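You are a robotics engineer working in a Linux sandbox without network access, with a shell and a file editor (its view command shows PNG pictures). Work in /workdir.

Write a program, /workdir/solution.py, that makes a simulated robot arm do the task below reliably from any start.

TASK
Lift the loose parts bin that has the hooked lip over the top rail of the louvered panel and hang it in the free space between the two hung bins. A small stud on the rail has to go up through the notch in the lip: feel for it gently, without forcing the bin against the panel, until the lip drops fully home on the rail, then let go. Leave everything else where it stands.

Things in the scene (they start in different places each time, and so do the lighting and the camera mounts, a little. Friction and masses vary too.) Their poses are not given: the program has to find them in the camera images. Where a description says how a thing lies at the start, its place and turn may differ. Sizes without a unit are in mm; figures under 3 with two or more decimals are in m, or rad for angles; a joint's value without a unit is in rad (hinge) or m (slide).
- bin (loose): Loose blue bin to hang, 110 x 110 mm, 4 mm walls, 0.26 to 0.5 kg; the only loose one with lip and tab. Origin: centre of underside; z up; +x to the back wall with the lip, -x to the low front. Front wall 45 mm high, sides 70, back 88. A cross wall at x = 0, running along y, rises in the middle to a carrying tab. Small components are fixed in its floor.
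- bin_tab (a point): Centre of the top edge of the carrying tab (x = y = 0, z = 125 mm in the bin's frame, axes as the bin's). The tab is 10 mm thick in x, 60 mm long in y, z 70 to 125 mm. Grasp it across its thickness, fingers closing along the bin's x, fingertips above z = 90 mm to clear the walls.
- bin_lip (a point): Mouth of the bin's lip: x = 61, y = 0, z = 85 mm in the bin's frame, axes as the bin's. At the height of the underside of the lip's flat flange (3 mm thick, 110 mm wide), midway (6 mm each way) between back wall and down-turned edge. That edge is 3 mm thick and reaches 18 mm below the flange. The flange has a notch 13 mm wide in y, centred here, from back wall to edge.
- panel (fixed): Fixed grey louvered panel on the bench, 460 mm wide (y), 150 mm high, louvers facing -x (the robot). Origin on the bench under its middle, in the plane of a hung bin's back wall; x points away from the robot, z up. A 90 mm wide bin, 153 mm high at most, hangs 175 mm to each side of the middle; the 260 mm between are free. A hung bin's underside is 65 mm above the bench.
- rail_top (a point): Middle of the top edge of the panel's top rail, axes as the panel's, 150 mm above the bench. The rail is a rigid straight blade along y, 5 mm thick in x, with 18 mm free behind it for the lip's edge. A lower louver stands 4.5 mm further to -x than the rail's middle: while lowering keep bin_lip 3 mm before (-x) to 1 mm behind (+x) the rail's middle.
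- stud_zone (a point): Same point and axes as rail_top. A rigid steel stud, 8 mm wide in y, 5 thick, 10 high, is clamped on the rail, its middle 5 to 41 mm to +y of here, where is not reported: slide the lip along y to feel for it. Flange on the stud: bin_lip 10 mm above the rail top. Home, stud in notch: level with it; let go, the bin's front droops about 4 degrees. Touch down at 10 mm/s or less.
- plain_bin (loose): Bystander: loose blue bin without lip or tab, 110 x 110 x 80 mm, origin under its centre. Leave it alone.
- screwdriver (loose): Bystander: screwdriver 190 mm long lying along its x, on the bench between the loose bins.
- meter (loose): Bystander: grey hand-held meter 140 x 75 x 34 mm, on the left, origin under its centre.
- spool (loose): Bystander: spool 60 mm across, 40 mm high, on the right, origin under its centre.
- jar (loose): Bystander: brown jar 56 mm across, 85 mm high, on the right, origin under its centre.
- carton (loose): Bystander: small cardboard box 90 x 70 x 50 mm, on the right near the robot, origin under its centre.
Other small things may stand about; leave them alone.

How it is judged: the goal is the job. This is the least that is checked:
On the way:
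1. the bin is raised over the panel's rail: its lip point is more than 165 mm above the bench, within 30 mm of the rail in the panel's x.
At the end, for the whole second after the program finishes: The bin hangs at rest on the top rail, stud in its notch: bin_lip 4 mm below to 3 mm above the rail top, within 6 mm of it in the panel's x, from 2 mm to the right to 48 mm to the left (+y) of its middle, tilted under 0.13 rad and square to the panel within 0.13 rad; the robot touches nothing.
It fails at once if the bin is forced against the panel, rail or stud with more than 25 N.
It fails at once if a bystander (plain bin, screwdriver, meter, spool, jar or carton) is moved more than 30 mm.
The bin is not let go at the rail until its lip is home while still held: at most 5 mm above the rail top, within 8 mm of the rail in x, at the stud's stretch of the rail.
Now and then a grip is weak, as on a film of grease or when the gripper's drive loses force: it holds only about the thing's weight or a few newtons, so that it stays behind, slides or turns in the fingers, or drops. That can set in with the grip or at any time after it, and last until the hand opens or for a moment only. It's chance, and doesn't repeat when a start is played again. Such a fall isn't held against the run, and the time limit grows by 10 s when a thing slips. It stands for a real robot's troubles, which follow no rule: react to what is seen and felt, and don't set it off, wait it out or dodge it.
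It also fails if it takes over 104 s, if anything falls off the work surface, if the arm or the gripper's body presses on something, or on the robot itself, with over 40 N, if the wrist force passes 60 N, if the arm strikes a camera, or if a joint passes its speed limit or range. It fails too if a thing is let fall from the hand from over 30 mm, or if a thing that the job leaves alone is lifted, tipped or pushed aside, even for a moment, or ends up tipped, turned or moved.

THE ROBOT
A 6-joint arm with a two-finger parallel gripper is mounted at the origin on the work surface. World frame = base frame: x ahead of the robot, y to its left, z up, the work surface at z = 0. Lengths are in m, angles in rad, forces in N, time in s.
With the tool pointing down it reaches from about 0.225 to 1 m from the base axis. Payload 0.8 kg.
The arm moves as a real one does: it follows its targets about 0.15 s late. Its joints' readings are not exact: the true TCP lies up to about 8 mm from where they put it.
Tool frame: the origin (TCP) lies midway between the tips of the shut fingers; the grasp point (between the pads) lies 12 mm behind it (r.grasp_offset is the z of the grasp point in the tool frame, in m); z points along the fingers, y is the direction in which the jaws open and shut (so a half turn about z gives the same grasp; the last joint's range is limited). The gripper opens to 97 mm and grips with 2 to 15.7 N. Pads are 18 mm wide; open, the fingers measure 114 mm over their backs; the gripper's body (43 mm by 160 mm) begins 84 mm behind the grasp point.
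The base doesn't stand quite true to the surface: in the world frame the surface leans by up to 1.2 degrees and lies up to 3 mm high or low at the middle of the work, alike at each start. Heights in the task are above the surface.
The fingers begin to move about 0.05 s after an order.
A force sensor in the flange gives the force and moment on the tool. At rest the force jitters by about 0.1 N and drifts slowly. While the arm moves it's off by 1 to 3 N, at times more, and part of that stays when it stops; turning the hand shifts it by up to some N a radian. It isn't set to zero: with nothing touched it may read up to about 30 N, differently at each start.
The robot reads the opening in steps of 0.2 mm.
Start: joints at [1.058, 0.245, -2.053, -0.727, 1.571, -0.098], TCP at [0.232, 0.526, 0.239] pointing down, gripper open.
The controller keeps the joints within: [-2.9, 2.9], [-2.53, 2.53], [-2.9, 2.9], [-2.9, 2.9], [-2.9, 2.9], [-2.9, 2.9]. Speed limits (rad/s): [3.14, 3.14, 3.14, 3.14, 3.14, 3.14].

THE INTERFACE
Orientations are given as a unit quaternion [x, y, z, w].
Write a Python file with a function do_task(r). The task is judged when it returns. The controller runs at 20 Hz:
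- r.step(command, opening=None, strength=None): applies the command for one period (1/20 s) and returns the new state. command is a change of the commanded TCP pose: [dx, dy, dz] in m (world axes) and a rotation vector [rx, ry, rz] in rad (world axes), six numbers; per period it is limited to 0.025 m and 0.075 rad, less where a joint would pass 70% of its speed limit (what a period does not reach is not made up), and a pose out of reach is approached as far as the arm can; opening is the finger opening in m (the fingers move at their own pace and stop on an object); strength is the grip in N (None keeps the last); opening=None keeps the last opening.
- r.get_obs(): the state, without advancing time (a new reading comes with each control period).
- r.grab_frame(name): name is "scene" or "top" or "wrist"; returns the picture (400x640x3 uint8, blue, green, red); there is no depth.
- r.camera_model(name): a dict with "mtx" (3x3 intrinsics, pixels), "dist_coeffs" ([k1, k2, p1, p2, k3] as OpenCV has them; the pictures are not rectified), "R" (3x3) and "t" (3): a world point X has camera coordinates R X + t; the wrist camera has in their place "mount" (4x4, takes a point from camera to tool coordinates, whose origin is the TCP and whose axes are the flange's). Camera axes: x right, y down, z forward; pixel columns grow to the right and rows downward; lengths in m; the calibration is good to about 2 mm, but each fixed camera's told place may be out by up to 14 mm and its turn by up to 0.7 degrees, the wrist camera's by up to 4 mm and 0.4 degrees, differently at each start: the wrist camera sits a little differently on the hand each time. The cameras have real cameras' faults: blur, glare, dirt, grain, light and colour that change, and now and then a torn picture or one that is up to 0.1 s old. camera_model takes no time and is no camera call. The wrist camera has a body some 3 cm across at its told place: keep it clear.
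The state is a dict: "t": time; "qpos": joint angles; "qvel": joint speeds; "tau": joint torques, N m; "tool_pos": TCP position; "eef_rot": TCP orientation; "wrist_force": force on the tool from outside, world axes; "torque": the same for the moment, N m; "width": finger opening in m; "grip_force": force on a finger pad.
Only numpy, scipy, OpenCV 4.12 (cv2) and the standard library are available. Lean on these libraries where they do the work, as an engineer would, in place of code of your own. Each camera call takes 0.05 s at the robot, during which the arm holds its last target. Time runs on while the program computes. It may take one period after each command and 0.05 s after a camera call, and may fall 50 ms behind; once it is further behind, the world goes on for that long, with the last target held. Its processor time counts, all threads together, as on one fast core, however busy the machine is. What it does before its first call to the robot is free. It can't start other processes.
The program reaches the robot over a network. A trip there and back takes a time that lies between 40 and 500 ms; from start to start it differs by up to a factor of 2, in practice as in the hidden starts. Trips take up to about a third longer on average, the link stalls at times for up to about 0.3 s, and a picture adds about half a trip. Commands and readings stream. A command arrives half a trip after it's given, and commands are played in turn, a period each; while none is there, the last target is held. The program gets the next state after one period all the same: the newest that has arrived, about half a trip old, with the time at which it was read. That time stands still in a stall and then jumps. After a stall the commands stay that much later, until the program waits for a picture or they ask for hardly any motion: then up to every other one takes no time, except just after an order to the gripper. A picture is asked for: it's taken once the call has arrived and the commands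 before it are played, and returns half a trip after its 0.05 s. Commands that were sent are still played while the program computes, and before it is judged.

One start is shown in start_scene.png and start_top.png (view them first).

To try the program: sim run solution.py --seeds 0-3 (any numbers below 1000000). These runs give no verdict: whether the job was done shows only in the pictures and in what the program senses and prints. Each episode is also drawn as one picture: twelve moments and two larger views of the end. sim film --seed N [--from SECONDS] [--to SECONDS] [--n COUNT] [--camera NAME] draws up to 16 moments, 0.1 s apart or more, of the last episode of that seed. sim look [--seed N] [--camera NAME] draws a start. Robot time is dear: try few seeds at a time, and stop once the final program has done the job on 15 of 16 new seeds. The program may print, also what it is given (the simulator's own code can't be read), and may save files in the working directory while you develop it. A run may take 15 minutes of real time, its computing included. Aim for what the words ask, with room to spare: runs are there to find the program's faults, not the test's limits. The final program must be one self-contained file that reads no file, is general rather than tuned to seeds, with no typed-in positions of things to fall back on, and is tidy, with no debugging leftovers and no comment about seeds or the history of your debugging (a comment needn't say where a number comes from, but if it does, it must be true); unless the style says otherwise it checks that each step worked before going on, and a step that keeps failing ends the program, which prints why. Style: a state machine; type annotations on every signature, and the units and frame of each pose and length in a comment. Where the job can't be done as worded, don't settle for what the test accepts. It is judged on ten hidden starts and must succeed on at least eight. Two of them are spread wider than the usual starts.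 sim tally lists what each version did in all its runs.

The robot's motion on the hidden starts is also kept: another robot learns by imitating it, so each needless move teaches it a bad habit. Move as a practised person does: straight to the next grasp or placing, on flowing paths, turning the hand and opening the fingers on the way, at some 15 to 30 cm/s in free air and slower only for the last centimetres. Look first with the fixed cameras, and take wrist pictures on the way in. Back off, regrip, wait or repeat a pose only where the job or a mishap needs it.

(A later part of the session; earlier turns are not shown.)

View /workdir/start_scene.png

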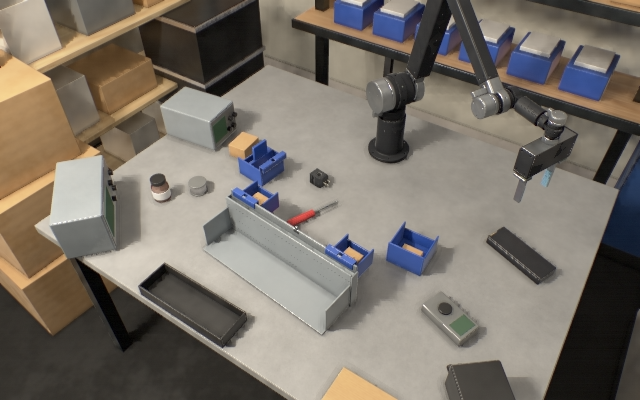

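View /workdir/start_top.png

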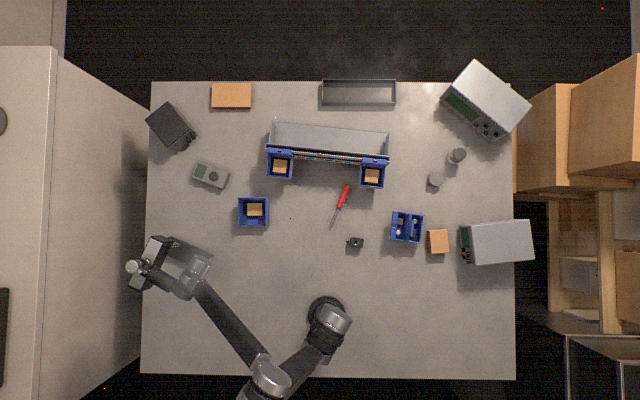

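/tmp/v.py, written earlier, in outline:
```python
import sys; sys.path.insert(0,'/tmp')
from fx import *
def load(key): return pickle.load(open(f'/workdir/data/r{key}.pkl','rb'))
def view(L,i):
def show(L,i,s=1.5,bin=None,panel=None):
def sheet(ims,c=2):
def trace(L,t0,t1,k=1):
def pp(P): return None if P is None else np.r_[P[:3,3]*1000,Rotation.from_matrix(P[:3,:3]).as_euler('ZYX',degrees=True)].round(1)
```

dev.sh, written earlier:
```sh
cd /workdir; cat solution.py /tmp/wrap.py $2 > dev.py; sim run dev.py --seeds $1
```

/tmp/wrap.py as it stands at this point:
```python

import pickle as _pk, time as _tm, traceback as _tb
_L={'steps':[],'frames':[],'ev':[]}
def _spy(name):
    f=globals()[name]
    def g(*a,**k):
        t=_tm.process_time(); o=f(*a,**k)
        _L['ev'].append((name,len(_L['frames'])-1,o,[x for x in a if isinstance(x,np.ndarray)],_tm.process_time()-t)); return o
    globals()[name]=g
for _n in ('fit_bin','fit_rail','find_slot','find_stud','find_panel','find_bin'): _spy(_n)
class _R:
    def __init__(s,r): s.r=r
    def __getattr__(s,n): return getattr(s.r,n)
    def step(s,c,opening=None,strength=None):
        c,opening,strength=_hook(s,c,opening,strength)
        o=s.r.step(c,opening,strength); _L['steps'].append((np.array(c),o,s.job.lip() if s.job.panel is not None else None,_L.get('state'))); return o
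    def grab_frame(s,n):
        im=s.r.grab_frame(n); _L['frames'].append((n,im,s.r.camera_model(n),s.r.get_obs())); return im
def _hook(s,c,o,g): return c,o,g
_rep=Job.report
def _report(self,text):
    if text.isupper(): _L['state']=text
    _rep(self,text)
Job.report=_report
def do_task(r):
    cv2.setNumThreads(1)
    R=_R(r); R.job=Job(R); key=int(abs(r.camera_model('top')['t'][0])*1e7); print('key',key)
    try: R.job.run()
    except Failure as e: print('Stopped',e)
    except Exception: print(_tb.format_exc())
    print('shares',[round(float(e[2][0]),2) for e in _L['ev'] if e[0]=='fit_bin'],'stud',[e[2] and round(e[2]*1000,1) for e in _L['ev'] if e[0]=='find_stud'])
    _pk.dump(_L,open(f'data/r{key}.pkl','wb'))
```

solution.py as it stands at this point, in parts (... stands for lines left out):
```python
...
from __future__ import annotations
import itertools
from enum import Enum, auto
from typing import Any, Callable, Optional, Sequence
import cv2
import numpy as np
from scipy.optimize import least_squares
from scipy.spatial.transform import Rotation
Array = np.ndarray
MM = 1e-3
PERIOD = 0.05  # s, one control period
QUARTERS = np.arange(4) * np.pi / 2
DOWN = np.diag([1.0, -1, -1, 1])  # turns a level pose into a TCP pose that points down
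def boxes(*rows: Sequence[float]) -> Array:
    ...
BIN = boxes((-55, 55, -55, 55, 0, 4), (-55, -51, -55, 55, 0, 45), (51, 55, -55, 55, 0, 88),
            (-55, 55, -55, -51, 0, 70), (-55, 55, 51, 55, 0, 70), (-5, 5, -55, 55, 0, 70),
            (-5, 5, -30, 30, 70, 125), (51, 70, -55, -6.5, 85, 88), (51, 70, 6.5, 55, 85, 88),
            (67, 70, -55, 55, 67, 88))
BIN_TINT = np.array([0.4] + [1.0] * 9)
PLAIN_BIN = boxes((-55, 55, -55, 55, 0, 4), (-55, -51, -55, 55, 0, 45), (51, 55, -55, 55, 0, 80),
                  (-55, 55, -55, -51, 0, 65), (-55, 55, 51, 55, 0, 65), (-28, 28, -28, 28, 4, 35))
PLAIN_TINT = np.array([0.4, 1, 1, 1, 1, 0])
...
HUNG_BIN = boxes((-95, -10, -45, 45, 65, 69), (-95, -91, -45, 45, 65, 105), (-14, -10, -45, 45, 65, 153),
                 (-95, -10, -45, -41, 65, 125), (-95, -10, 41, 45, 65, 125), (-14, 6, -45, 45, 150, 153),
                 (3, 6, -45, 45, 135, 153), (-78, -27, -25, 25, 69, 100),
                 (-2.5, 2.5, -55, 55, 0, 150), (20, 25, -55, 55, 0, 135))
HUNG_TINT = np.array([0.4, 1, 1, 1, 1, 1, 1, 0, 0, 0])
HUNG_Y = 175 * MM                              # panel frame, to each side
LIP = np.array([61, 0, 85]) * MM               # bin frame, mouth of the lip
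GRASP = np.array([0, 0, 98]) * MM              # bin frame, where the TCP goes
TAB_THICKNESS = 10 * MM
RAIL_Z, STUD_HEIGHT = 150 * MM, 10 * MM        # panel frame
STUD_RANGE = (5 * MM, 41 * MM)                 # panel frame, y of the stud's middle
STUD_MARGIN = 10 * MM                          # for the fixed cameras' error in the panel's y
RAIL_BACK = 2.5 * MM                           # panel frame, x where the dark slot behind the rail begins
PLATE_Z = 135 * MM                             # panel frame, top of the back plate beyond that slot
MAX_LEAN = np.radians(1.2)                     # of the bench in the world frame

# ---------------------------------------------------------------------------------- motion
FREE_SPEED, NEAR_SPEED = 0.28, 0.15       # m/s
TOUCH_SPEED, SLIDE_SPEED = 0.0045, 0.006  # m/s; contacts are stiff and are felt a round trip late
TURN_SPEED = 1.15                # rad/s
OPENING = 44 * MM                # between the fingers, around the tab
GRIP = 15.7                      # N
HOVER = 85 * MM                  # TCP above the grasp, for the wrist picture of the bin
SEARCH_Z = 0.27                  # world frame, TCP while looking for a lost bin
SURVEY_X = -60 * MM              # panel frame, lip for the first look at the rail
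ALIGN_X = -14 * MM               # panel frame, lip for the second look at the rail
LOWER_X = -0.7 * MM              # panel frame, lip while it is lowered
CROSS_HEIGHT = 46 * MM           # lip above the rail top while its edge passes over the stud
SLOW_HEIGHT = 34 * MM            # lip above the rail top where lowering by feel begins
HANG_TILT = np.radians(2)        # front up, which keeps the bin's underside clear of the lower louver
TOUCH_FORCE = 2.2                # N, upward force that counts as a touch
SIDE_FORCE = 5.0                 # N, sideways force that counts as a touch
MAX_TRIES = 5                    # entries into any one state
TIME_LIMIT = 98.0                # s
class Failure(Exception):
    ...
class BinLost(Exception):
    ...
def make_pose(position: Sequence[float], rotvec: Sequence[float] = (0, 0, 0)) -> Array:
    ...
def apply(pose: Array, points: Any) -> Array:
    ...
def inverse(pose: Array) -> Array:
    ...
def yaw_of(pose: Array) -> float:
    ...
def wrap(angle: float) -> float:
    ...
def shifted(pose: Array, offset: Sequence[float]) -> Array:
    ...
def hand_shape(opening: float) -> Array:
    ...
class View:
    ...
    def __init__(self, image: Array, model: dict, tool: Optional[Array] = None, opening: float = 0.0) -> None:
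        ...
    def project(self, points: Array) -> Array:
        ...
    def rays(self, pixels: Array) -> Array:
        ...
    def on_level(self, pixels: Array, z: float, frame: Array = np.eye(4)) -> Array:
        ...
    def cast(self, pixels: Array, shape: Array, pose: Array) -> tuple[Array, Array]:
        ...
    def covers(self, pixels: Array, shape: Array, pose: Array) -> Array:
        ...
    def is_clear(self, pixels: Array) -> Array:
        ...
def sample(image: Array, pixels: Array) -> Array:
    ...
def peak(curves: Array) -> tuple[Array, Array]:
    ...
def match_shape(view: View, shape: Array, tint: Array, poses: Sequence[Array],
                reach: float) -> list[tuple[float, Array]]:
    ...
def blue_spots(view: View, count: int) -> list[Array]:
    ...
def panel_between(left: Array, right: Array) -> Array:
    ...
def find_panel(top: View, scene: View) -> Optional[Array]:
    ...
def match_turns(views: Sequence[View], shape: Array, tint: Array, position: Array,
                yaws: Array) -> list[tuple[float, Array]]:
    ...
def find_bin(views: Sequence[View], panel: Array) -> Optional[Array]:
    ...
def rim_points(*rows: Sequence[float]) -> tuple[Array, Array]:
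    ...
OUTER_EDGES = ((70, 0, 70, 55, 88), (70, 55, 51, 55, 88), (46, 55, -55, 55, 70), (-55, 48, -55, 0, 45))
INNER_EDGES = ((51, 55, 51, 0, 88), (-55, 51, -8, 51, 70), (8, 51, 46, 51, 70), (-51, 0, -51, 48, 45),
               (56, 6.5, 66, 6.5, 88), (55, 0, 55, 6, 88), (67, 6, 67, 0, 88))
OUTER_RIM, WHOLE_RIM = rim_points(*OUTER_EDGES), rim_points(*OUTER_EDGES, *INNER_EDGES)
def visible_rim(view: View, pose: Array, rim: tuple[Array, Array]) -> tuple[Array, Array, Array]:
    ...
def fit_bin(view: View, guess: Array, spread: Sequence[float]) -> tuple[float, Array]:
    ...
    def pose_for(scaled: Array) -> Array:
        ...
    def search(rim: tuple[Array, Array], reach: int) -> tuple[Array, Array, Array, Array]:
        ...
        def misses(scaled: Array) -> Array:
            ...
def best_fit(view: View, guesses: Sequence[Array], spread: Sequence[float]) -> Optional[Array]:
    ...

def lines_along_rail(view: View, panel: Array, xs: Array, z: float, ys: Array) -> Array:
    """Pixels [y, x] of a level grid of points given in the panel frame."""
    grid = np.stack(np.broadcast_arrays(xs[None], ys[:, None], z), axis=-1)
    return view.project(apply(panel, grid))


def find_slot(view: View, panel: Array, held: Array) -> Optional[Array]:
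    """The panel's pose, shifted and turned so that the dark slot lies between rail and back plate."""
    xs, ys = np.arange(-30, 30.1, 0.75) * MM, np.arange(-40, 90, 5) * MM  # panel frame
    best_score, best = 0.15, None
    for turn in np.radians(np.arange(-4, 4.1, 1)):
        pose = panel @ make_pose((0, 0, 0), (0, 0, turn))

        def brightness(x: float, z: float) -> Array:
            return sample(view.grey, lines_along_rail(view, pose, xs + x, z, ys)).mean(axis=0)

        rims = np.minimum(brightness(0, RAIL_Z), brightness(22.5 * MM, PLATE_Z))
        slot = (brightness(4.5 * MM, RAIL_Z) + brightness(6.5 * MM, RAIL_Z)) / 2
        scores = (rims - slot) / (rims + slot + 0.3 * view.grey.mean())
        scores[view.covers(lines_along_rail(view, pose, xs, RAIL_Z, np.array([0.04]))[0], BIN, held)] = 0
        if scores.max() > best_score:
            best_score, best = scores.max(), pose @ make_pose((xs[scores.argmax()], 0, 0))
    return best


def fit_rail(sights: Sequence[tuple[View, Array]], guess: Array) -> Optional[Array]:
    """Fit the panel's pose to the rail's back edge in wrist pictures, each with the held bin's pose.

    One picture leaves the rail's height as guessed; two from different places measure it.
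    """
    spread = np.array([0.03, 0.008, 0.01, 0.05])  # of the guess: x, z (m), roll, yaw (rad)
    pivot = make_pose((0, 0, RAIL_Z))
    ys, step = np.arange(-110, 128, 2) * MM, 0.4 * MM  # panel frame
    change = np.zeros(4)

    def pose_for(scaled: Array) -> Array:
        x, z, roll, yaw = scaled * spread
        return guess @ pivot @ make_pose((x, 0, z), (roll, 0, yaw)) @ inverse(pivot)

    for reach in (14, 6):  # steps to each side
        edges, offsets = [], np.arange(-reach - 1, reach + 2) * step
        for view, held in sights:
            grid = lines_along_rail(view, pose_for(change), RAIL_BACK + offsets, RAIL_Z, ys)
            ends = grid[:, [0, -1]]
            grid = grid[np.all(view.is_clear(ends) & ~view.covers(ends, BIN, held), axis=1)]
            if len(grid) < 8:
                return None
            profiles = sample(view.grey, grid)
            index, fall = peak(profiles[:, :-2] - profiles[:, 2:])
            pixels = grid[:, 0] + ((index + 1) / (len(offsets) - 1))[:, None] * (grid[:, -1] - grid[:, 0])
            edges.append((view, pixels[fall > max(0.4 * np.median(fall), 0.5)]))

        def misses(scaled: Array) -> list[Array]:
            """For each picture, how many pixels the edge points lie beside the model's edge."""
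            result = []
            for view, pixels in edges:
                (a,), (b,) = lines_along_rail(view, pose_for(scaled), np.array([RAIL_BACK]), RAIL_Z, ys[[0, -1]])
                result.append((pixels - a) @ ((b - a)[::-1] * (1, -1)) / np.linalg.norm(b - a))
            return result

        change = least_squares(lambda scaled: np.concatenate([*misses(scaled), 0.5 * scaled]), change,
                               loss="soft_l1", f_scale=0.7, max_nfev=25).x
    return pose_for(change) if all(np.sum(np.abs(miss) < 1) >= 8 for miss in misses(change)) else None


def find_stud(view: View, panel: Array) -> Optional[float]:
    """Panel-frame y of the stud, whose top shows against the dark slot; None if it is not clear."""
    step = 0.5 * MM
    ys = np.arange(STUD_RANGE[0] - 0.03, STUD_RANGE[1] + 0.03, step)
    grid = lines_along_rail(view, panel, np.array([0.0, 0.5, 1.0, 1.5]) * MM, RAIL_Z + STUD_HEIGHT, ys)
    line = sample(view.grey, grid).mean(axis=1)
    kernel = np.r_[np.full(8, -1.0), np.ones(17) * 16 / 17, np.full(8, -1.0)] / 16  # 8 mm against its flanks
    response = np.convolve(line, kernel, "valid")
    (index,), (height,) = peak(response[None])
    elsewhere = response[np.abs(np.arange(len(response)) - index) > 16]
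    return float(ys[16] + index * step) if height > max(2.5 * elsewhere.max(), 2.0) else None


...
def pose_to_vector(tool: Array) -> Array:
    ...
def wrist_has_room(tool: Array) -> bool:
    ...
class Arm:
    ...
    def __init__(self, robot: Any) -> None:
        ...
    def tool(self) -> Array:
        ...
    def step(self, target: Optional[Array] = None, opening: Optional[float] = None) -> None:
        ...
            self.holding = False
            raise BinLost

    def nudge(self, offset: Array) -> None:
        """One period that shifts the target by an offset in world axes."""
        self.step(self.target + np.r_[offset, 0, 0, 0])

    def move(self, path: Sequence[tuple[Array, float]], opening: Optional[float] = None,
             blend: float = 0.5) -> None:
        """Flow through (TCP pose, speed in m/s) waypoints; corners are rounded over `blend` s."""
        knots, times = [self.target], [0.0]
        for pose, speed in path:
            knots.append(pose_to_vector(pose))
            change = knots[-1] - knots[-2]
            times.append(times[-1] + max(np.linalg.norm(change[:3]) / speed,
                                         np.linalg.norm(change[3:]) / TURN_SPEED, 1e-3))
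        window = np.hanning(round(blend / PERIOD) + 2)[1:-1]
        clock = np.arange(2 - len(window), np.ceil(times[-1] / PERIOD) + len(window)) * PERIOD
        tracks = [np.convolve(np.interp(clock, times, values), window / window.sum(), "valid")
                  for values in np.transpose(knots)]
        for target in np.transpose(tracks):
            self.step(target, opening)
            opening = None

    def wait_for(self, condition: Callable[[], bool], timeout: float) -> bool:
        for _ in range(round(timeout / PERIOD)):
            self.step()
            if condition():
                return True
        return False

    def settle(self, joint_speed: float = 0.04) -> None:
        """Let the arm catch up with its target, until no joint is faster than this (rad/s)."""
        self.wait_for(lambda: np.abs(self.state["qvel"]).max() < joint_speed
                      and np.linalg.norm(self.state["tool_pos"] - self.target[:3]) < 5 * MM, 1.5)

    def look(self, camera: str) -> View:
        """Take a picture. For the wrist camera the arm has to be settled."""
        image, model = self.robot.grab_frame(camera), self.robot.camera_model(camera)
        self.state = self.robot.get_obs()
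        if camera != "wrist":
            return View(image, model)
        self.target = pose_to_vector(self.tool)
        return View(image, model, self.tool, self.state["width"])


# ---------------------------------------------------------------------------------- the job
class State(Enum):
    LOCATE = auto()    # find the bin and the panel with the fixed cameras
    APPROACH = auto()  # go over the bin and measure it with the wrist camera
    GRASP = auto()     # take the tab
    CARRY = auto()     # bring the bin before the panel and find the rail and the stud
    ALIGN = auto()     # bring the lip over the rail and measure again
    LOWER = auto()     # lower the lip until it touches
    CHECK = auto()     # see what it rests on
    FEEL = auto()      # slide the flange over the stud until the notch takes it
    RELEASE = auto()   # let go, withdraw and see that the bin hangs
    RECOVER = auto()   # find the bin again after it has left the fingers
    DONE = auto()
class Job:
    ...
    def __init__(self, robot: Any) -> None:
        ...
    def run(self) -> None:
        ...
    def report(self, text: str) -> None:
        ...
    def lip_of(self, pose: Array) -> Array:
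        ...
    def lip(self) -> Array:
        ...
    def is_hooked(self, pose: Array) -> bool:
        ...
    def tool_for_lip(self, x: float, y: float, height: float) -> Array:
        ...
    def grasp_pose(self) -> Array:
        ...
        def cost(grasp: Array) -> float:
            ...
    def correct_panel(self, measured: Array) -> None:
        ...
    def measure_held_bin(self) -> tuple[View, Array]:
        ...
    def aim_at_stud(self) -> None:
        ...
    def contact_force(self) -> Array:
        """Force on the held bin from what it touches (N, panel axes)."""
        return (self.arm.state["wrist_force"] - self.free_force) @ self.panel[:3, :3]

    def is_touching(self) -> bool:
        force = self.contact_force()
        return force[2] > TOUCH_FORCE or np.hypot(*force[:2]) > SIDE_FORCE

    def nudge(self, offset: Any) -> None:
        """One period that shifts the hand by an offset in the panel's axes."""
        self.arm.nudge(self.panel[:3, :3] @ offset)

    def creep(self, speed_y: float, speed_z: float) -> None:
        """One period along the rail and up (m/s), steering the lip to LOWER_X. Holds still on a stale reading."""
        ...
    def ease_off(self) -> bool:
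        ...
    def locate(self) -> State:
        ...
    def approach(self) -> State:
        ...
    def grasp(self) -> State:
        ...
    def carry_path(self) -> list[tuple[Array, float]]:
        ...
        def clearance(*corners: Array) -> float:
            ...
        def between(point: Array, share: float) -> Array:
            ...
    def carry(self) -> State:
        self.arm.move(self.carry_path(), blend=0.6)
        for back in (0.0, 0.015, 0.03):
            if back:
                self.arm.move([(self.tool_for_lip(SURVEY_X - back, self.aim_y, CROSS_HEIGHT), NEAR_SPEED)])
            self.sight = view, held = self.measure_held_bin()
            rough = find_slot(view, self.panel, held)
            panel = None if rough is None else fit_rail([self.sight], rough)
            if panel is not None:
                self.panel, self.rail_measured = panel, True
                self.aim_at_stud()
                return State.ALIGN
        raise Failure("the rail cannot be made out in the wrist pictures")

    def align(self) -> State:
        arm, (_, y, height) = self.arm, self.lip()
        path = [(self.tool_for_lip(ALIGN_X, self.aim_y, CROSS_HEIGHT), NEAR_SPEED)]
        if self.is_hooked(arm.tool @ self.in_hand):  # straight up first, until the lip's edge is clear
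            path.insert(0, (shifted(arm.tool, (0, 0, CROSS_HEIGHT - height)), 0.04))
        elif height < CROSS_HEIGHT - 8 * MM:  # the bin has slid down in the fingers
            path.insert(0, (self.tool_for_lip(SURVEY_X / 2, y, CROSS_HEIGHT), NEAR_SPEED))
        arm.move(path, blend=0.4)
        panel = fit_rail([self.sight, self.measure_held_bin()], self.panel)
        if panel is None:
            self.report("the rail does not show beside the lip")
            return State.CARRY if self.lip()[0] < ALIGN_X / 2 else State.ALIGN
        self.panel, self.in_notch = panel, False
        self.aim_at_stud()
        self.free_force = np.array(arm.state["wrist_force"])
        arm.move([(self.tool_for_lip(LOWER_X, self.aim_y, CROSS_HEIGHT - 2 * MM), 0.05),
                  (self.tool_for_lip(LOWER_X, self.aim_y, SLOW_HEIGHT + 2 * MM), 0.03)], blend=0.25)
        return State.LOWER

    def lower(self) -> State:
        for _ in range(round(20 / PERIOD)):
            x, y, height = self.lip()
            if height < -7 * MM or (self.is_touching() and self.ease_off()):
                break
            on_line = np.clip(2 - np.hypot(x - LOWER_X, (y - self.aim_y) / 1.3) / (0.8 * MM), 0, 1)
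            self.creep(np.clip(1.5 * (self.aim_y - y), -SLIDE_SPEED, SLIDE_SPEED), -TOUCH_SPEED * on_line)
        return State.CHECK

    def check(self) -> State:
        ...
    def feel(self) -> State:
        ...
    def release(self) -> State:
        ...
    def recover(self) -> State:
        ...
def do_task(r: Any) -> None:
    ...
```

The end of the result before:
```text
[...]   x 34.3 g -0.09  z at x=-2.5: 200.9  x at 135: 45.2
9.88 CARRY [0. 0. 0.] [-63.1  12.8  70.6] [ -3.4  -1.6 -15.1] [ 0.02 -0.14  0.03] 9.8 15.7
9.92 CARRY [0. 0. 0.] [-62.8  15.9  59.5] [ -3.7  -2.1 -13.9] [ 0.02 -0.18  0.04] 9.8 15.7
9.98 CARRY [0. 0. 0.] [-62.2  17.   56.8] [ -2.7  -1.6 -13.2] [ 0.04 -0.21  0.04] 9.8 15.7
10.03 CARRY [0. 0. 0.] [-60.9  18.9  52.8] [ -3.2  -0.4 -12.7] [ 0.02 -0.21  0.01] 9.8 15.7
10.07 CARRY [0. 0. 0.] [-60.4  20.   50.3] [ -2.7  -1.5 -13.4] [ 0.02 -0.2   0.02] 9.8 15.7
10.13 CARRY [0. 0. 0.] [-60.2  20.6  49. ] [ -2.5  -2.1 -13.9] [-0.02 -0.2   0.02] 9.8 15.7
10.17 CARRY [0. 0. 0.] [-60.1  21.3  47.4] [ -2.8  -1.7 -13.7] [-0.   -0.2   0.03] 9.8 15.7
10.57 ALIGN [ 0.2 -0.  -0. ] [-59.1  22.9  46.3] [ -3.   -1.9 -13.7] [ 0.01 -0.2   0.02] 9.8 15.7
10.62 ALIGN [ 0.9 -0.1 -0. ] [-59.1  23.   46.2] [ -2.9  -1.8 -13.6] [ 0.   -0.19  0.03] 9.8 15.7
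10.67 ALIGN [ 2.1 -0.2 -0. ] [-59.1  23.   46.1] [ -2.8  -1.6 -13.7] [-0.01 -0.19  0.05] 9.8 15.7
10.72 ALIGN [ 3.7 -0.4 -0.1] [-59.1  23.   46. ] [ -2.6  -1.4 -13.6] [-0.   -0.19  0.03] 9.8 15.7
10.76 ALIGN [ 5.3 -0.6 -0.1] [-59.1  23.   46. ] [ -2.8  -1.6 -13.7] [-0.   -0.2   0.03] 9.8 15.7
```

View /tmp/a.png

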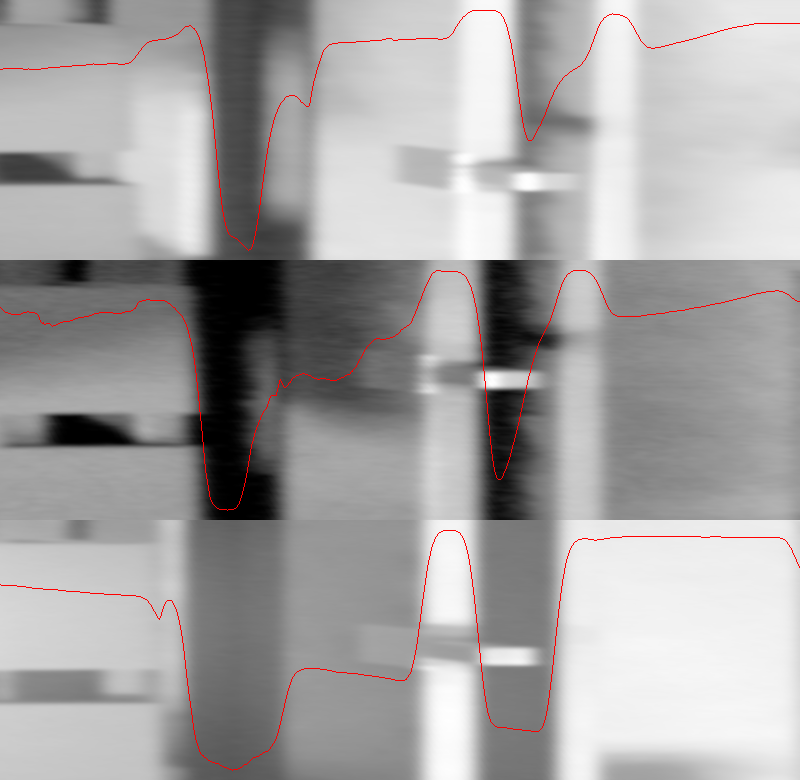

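```bash
cd /workdir; cat > /tmp/ed.py <<'E'
s=open('/workdir/solution.py').read()
def rep(a,b):
    global s
    assert s.count(a)==1,(a,s.count(a)); s=s.replace(a,b)
def block(a,b,new):
    global s
    i=s.index(a); j=s.index(b,i); s=s[:i]+new+s[j:]
def save(): open('/workdir/solution.py','w').write(s)
E
cat > /tmp/e1.py <<'E'
exec(open('/tmp/ed.py').read())
block('RAIL_BACK = 2.5','MAX_LEAN','''RAIL_BACK = 2.5 * MM                           # panel frame, x of the rail's back face
# Edges along y as seen from the front and above: panel-frame x, z, and whether it gets brighter (+)
# or darker (-) across them, by weight. The rail's foot, front and back, then the back plate's top.
PANEL_EDGES = ((-2.5 * MM, 120 * MM, 1), (-2.5 * MM, RAIL_Z, 1), (RAIL_BACK, RAIL_Z, -1.5),
               (20.5 * MM, 135 * MM, 1), (24.5 * MM, 135 * MM, -0.5))
''')
block('def find_slot','def fit_rail','''def find_rail(view: View, panel: Array) -> Optional[Array]:
    """The panel's pose, shifted and turned so that its edges lie on those of a wrist picture."""
    xs, ys = np.arange(-22, 22.1, 0.5) * MM, np.arange(-50, 100, 6) * MM  # panel frame
    level = np.log(view.grey + 0.15 * view.grey.mean() + 1)
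    best_score, best = 2.2, None
    for turn in np.radians(np.arange(-3, 3.1, 0.75)):
        pose = panel @ make_pose((0, 0, 0), (0, 0, turn))
        scores = -(xs / (25 * MM)) ** 2
        for x, z, weight in PANEL_EDGES:
            near, far = (sample(level, lines_along_rail(view, pose, xs + x + side * MM, z, ys)) for side in (-1.5, 1.5))
            scores += weight * np.tanh((far - near).mean(axis=0) / 0.15)
        if scores.max() > best_score:
            best_score, best = scores.max(), pose @ make_pose((xs[scores.argmax()], 0, 0))
    return best


''')
rep("rough = find_slot(view, self.panel, held)","rough = find_rail(self.sight[0], self.panel)")
rep("self.sight = view, held = self.measure_held_bin()","self.sight = self.measure_held_bin()")
rep("spread = np.array([0.03, 0.008, 0.01, 0.05])","spread = np.array([0.03, 0.004, 0.01, 0.08])")
block("        change = least_squares(lambda scaled: np.concatenate([*misses","def find_stud",'''        def costs(scaled: Array) -> Array:  # a picture's edge as a whole is good to about 0.7 pixels
            return np.concatenate([*(np.arcsinh(miss) / (0.7 * len(miss) ** 0.5) for miss in misses(scaled)), scaled])

        change = least_squares(costs, change, max_nfev=25).x
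    fits = all(np.sum(np.abs(miss) < 1.5) >= 8 for miss in misses(change))
    return pose_for(change) if fits and abs(change[1]) < 3 else None


''')
rep("for reach in (14, 6):","for reach in (12, 6):")
rep("np.array([0.0, 0.5, 1.0, 1.5]) * MM","np.linspace(-1, 1.5, 6) * MM")
block("    def move(self, path","        knots, times",'''    def move(self, path: Sequence[tuple[Array, float]], opening: Optional[float] = None, blend: float = 0.5,
             stop: Optional[Callable[[], bool]] = None) -> bool:
        """Flow through (TCP pose, speed in m/s) waypoints; corners are rounded over `blend` s.

        Returns False if `stop` came true on the way; the arm is then called back to where that was.
        """
''')
rep('''            opening = None

''','''            opening = None
            if stop is not None and stop():
                self.step(pose_to_vector(self.tool))
                return False
        return True

''')
rep("joint_speed: float = 0.04","joint_speed: float = 0.02")
block('        image, model = self.robot.grab_frame','# ---------------------------------------------------------------------------------- the job','''        before = self.tool
        image, model = self.robot.grab_frame(camera), self.robot.camera_model(camera)
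        self.state = self.robot.get_obs()
        if camera != "wrist":
            return View(image, model)
        if np.linalg.norm(self.state["tool_pos"] - self.target[:3]) > 8 * MM:  # a command was cut short
            self.target = pose_to_vector(self.tool)
        return View(image, model, shifted(self.tool, 0.3 * (before - self.tool)[:3, 3]), self.state["width"])


''')
rep("        arm.move(path, blend=0.4)\n        panel = fit_rail","        arm.move(path, blend=0.4)\n        panel = fit_rail")
rep('''SLOW_HEIGHT + 2 * MM), 0.03)], blend=0.25)
        return State.LOWER''','''SLOW_HEIGHT), 0.025)], blend=0.25, stop=self.is_pressed)
        return State.CHECK if self.is_pressed() else State.LOWER''')
rep('''    def nudge(self, offset: Any)''','''    def is_pressed(self) -> bool:
        """A touch that stands out from the force errors of a brisk move."""
        return bool(np.linalg.norm(self.contact_force()) > SIDE_FORCE)

    def nudge(self, offset: Any)''')
block('''            on_line = np.clip''','        return State.CHECK\n\n    def check','''            off_x, off_y = LOWER_X - x, self.aim_y - y
            on_line = np.clip(2 - max(abs(off_x) / MM, abs(off_y) / (2 * MM)), 0, 1)
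            # Along the rail the base joint sticks and jumps, so small errors there are left alone.
            self.creep(np.clip(1.5 * off_y, -SLIDE_SPEED, SLIDE_SPEED) * (abs(off_y) > 1.3 * MM), -TOUCH_SPEED * on_line)
''')
save()
E
python3 /tmp/e1.py; sed -i "s/'find_slot'/'find_rail'/" /tmp/wrap.py; python3 - <<'E'
s=open('/tmp/wrap.py').read()
s=s.replace("    _rep(self,text)\n","    _rep(self,text)\n    if text in ('LOWER','ALIGN','RECOVER'): _pk.dump(_L,open(f'data/r{_L[\"key\"]}.pkl','wb'))\n").replace("print('key',key)","print('key',key); _L['key']=key")
s=s.replace("    _pk.dump(_L,open(f'data/r{key}","    print('railz',[round(float(e[2][2,3])*1000,1) for e in _L['ev'] if e[0]=='fit_rail' and e[2] is not None])\n    _pk.dump(_L,open(f'data/r{key}")
open('/tmp/wrap.py','w').write(s)
E
cd /tmp; cat > t3.py <<'E'
from v import *
for key,dx in ((20026,26.),(307473,0),(89297,0)):
    L=load(key);v=view(L,3);P=[e[2] for e in L['ev'] if e[0]=='fit_rail'][0]@make_pose((dx*MM,0,0))
    B=[e[2][1] for e in L['ev'] if e[0]=='fit_bin' and e[1]==3][0]
    for d in (-18,0,15):
        t=time.process_time();R=find_rail(v,P@make_pose((d*MM,0,0)));F=fit_rail([(v,B)],R);print(key,pp(R),pp(F),find_stud(v,F),round(time.process_time()-t,3))
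E
python3 t3.py; bash /tmp/dev.sh 0-3
```

```text
20026 [683.9 -40.3  -6.8  -8.9   0.4   1.1] [684.4 -40.4  -6.8  -8.9   0.4   1.1] 0.04671503949448856 0.043
20026 [683.9 -40.3  -6.8  -8.9   0.4   1.1] [684.4 -40.4  -6.8  -8.9   0.4   1.1] 0.04671503949448856 0.037
20026 [684.4 -40.5  -6.8  -8.1   0.4   1.1] [684.4 -40.5  -6.8  -8.9   0.4   1.1] 0.04686377135743139 0.035
307473 [680.2  67.8  -2.7   7.5  -0.3   1.2] [681.7  68.   -2.7   8.2  -0.3   1.2] 0.016623285745046106 0.041
307473 [681.2  68.1  -2.7   8.2  -0.3   1.2] [681.6  68.2  -2.7   8.2  -0.3   1.2] 0.016393304478798023 0.037
307473 [681.7  68.   -2.7   9.   -0.3   1.2] [681.7  68.   -2.7   8.2  -0.3   1.2] 0.016590185369540576 0.039
89297 [553.8  24.6  -5.1  -7.7   0.5   1.1] [554.3  24.5  -5.1  -7.7   0.5   1.1] 0.024661091446319765 0.039
89297 [554.3  24.5  -5.1  -7.7   0.5   1.1] [554.3  24.5  -5.1  -7.7   0.5   1.1] 0.02466115496282702 0.034
89297 [555.3  24.2  -5.1  -6.9   0.5   1.1] [554.3  24.4  -5.1  -7.7   0.5   1.1] 0.024865345040597894 0.04
seed 0: ran (21.77 s, 0.38 s of it while the program computed)
  peaks (forces smoothed over 0.04 s; joint_speed as a share of its limit): {'wrist_N': 4.32, 'joint_speed': 0.28}
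  printed:
    key 20026
      0.0 s  LOCATE
      0.4 s  APPROACH
      3.1 s  GRASP
      4.6 s  CARRY
      7.6 s  ALIGN
      9.8 s  LOWER
     18.2 s  CHECK
     18.5 s  lip at x 0.3, y 45.5, 2.1 mm above the rail
     18.5 s  RELEASE
     20.3 s  the bin hangs on the rail
    shares [1.0, 0.89, 0.95, 0.97, 0.98] stud [45.8, 45.6]
    railz [-6.6, -6.2]
seed 1: ran (23.74 s, 0.3 s of it while the program computed)
  peaks (forces smoothed over 0.04 s; joint_speed as a share of its limit): {'wrist_N': 5.08, 'joint_speed': 0.3}
  printed:
    key 307473
      0.0 s  LOCATE
      0.4 s  APPROACH
      4.7 s  GRASP
      6.2 s  CARRY
      9.6 s  ALIGN
     11.7 s  LOWER
     20.4 s  CHECK
     20.6 s  lip at x 0.3, y 16.3, 1.1 mm above the rail
     20.6 s  RELEASE
     22.4 s  the bin hangs on the rail
    shares [1.0, 0.92, 0.96, 0.98, 0.98] stud [16.1, 16.2]
    railz [-3.7, -3.8]
seed 2: ran (24.97 s, 0.27 s of it while the program computed)
  peaks (forces smoothed over 0.04 s; joint_speed as a share of its limit): {'wrist_N': 5.67, 'joint_speed': 0.46}
  printed:
    key 89297
      0.0 s  LOCATE
      0.5 s  APPROACH
      5.2 s  GRASP
      6.8 s  CARRY
     10.5 s  ALIGN
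     12.6 s  LOWER
     21.3 s  CHECK
     21.6 s  lip at x 0.8, y 25.7, 1.8 mm above the rail
     21.6 s  RELEASE
     23.6 s  the bin hangs on the rail
    shares [1.0, 0.93, 0.97, 0.97, 0.98] stud [24.2, 25.1]
    railz [-4.7, -7.3]
seed 3: ran (20.66 s, 0.23 s of it while the program computed)
  peaks (forces smoothed over 0.04 s; joint_speed as a share of its limit): {'wrist_N': 4.79, 'joint_speed': 0.44}
  printed:
    key 42735
      0.0 s  LOCATE
      0.3 s  APPROACH
      2.4 s  GRASP
      3.8 s  CARRY
      6.8 s  ALIGN
      9.0 s  LOWER
     17.3 s  CHECK
     17.6 s  lip at x 0.1, y 13.7, 2.4 mm above the rail
     17.6 s  RELEASE
     19.3 s  the bin hangs on the rail
    shares [0.83, 0.95, 0.95, 0.95, 0.98] stud [13.6, 13.0]
    railz [-3.9, -5.4]
seed 0 drawn, picture: /workdir/pics/film_31_0.png
seed 1 drawn, picture: /workdir/pics/film_31_1.png
seed 2 drawn, picture: /workdir/pics/film_31_2.png
seed 3 drawn, picture: /workdir/pics/film_31_3.png
4 run
```

View /workdir/pics/film_31_2.png

```bash
cd /tmp; python3 v.py 20026:5,6 42735:2,5 89297:5,6; python3 -c "
from v import *
L=load(89297);trace(L,12,14,3);trace(L,20.6,23,2)"
```

View /tmp/a.png

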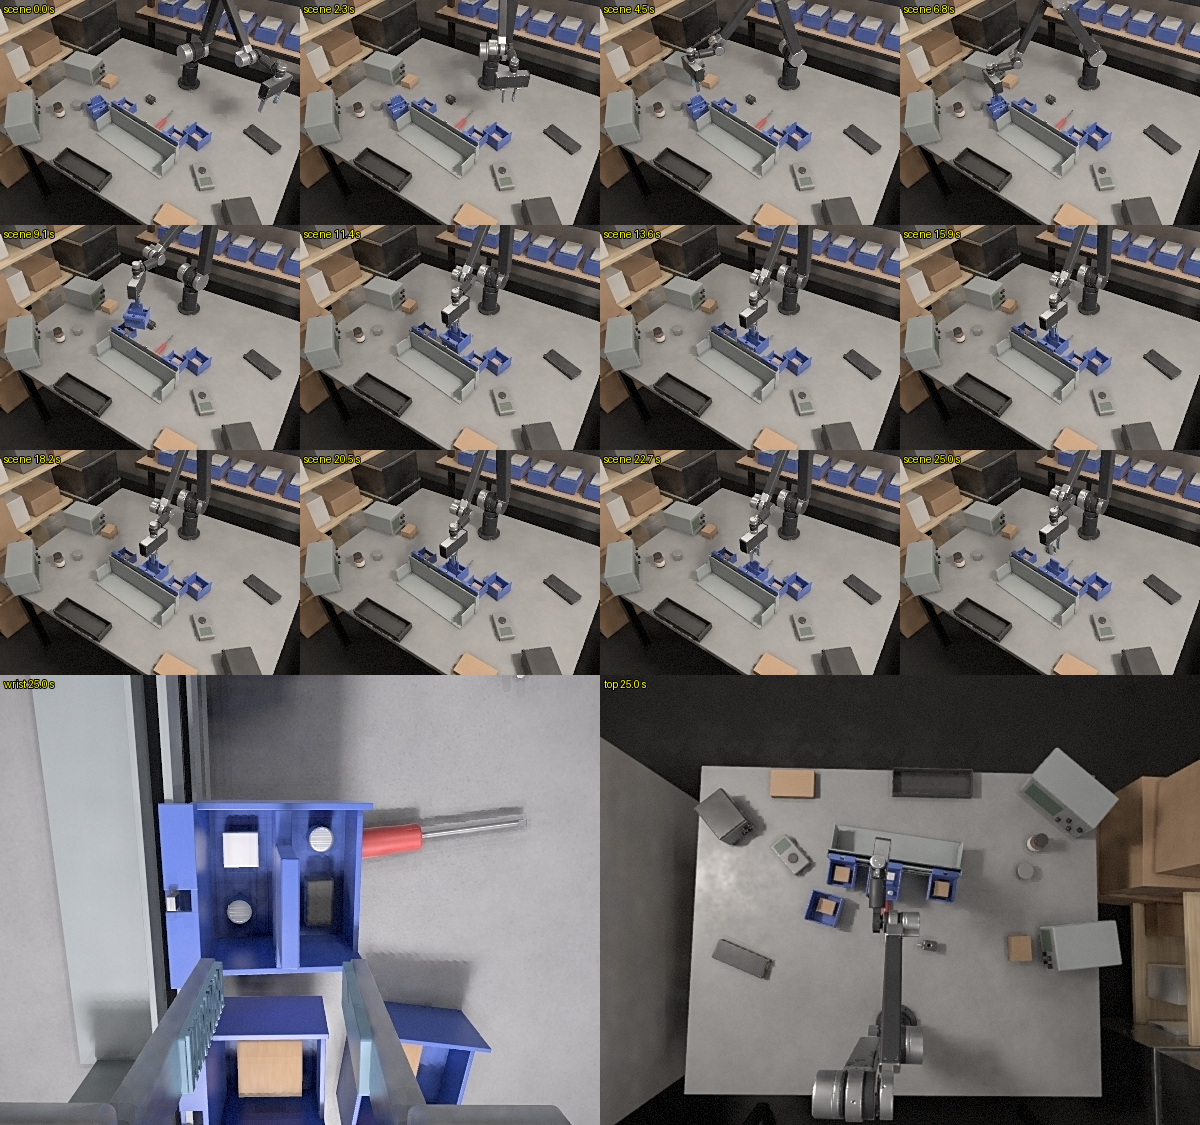

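```text
12.02 ALIGN [ 2.4 -0.2 -0.7] [-15.1  24.8  47.9] [ -2.6  -1.5 -13.1] [ 0.01 -0.18  0.04] 9.8 15.7
12.15 ALIGN [ 0.8 -0.  -1.1] [-13.8  24.7  47.3] [ -3.   -0.4 -13.6] [-0.   -0.19  0.03] 9.8 15.7
12.32 ALIGN [-0.   0.  -1.2] [-7.5 25.  46.1] [ -2.8  -1.8 -13.3] [ 0.01 -0.22  0.03] 9.8 15.7
12.45 ALIGN [-0.   0.  -1.1] [-2.1 25.1 44.1] [ -2.9  -1.2 -13.3] [-0.01 -0.19  0.03] 9.8 15.7
12.61 ALIGN [-0.   0.  -0.1] [ 0.5 25.3 41.5] [ -3.2  -2.2 -13.8] [-0.02 -0.19  0.04] 9.8 15.7
12.76 LOWER [-0.2  0.   0. ] [ 2.6 25.7 39.9] [ -2.7  -1.6 -12.9] [ 0.02 -0.28  0.04] 9.8 15.7
12.91 LOWER [-0.2  0.   0. ] [ 2.1 25.7 37.3] [ -2.9  -1.6 -13.8] [-0.   -0.16  0.05] 9.8 15.7
13.04 LOWER [-0.1  0.  -0.2] [ 0.2 25.4 35.4] [ -2.5  -1.1 -13.8] [ 0.01 -0.17  0.03] 9.8 15.7
13.21 LOWER [ 0.   0.  -0.2] [-1.  25.3 34.5] [ -3.1  -1.6 -13.4] [ 0.02 -0.18  0.05] 9.8 15.7
13.34 LOWER [ 0.1 -0.  -0.2] [-1.6 25.2 34. ] [ -2.8  -1.5 -13.2] [ 0.02 -0.18  0.03] 9.8 15.7
13.51 LOWER [ 0.1 -0.  -0.2] [-1.8 25.3 33.7] [ -3.2  -1.5 -13. ] [ 0.01 -0.18  0.03] 9.8 15.7
13.66 LOWER [ 0.1 -0.  -0.2] [-1.7 25.3 33.9] [ -2.5  -1.2 -13.3] [ 0.01 -0.18  0.02] 9.8 15.7
13.80 LOWER [ 0.1 -0.  -0.2] [-1.4 25.3 33.6] [ -2.4  -1.6 -13.8] [-0.   -0.18  0.03] 9.8 15.7
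13.96 LOWER [ 0.  -0.  -0.2] [-1.2 25.3 32.4] [ -2.5  -1.  -13.6] [ 0.02 -0.18  0.04] 9.8 15.7
20.66 LOWER [-0.   0.  -0.2] [-0.7 25.8  3.3] [ -2.7  -1.3 -13.6] [ 0.   -0.19  0.03] 9.8 15.7
20.76 LOWER [-0.   0.  -0.2] [-0.7 25.8  2.8] [ -3.1  -1.2 -13.3] [-0.   -0.19  0.03] 9.8 15.7
20.86 LOWER [-0.   0.  -0.2] [-0.7 25.7  2.4] [ -3.2  -1.8 -13.7] [ 0.01 -0.2   0.02] 9.8 15.7
20.95 LOWER [-0.   0.  -0.2] [-0.7 25.7  1.9] [ -3.   -1.3 -13.4] [ 0.03 -0.19  0.03] 9.8 15.7
21.06 LOWER [-0.   0.  -0.2] [-0.7 25.7  1.6] [ -3.   -0.3 -12.7] [-0.01 -0.2   0.02] 9.8 15.7
21.15 LOWER [-0.   0.  -0.2] [-0.4 25.7  1.3] [ -3.5  -1.1 -11.8] [-0.01 -0.19  0.03] 9.8 15.7
21.26 LOWER [-0.6  0.3  1.2] [-0.1 25.8  1.2] [ -4.1  -0.8 -10.4] [-0.02 -0.18  0.03] 9.8 15.7
21.36 CHECK [0. 0. 0.] [ 0.2 25.8  1.1] [-4.2 -1.  -9. ] [-0.03 -0.19  0.01] 9.8 15.7
21.77 RELEASE [0. 0. 0.] [ 0.7 25.7  1.6] [-1.6 -1.6 -7.6] [-0.06 -0.79  0.03] 10.1 15.9
21.88 RELEASE [0. 0. 0.] [ 0.5 25.6  1.4] [-2.3 -3.1 -7.8] [ 0.02 -0.14  0.04] 10.7 0.2
21.97 RELEASE [0. 0. 0.] [-1.4 25.4 -0.1] [-3.5 -2.1 -8.8] [-0.01 -0.11  0.04] 19.3 0.0
22.07 RELEASE [-0.   0.   0.9] [-2.5 25.2 -1. ] [-2.2 -2.1 -8.9] [ 0.01 -0.16  0.04] 34.6 0.0
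22.17 RELEASE [-0.1  0.   3.7] [-2.6 25.2 -1. ] [-2.6 -1.9 -8.7] [-0.   -0.16  0.04] 42.6 0.0
22.27 RELEASE [-0.1  0.   6.6] [-2.6 25.2 -1. ] [-2.5 -1.8 -8.1] [-0.   -0.17  0.03] 43.8 0.0
22.35 RELEASE [-0.1  0.   7.5] [-2.9 25.1 -1.2] [-2.5 -1.5 -9.1] [-0.02 -0.19  0.02] 44.0 0.0
22.44 RELEASE [-0.1  0.   7.5] [-5.7 24.8  0.5] [-4.1 -2.6 -9.7] [-0.   -0.18  0.04] 44.0 0.0
22.57 RELEASE [-0.1  0.   7.3] [-6.2 24.9  9.8] [-2.6 -2.3 -9.7] [ 0.01 -0.19  0.04] 44.0 0.0
22.65 RELEASE [-0.1  0.   5.6] [-5.4 25.3 22.7] [-3.7 -1.4 -8.7] [-0.01 -0.19  0.02] 44.0 0.0
22.77 RELEASE [-0.   0.   2.4] [-5.3 25.6 37.6] [-4.5 -1.6 -9. ] [-0.02 -0.17  0.03] 44.0 0.0
22.87 RELEASE [-0.   0.   0.3] [-5.4 25.9 53.7] [-2.8 -1.7 -8.6] [-0.02 -0.15  0.04] 44.0 0.0
22.98 RELEASE [0. 0. 0.] [-5.4 26.4 67.3] [-3.7 -1.8 -9.2] [-0.03 -0.17  0.04] 44.0 0.0
```

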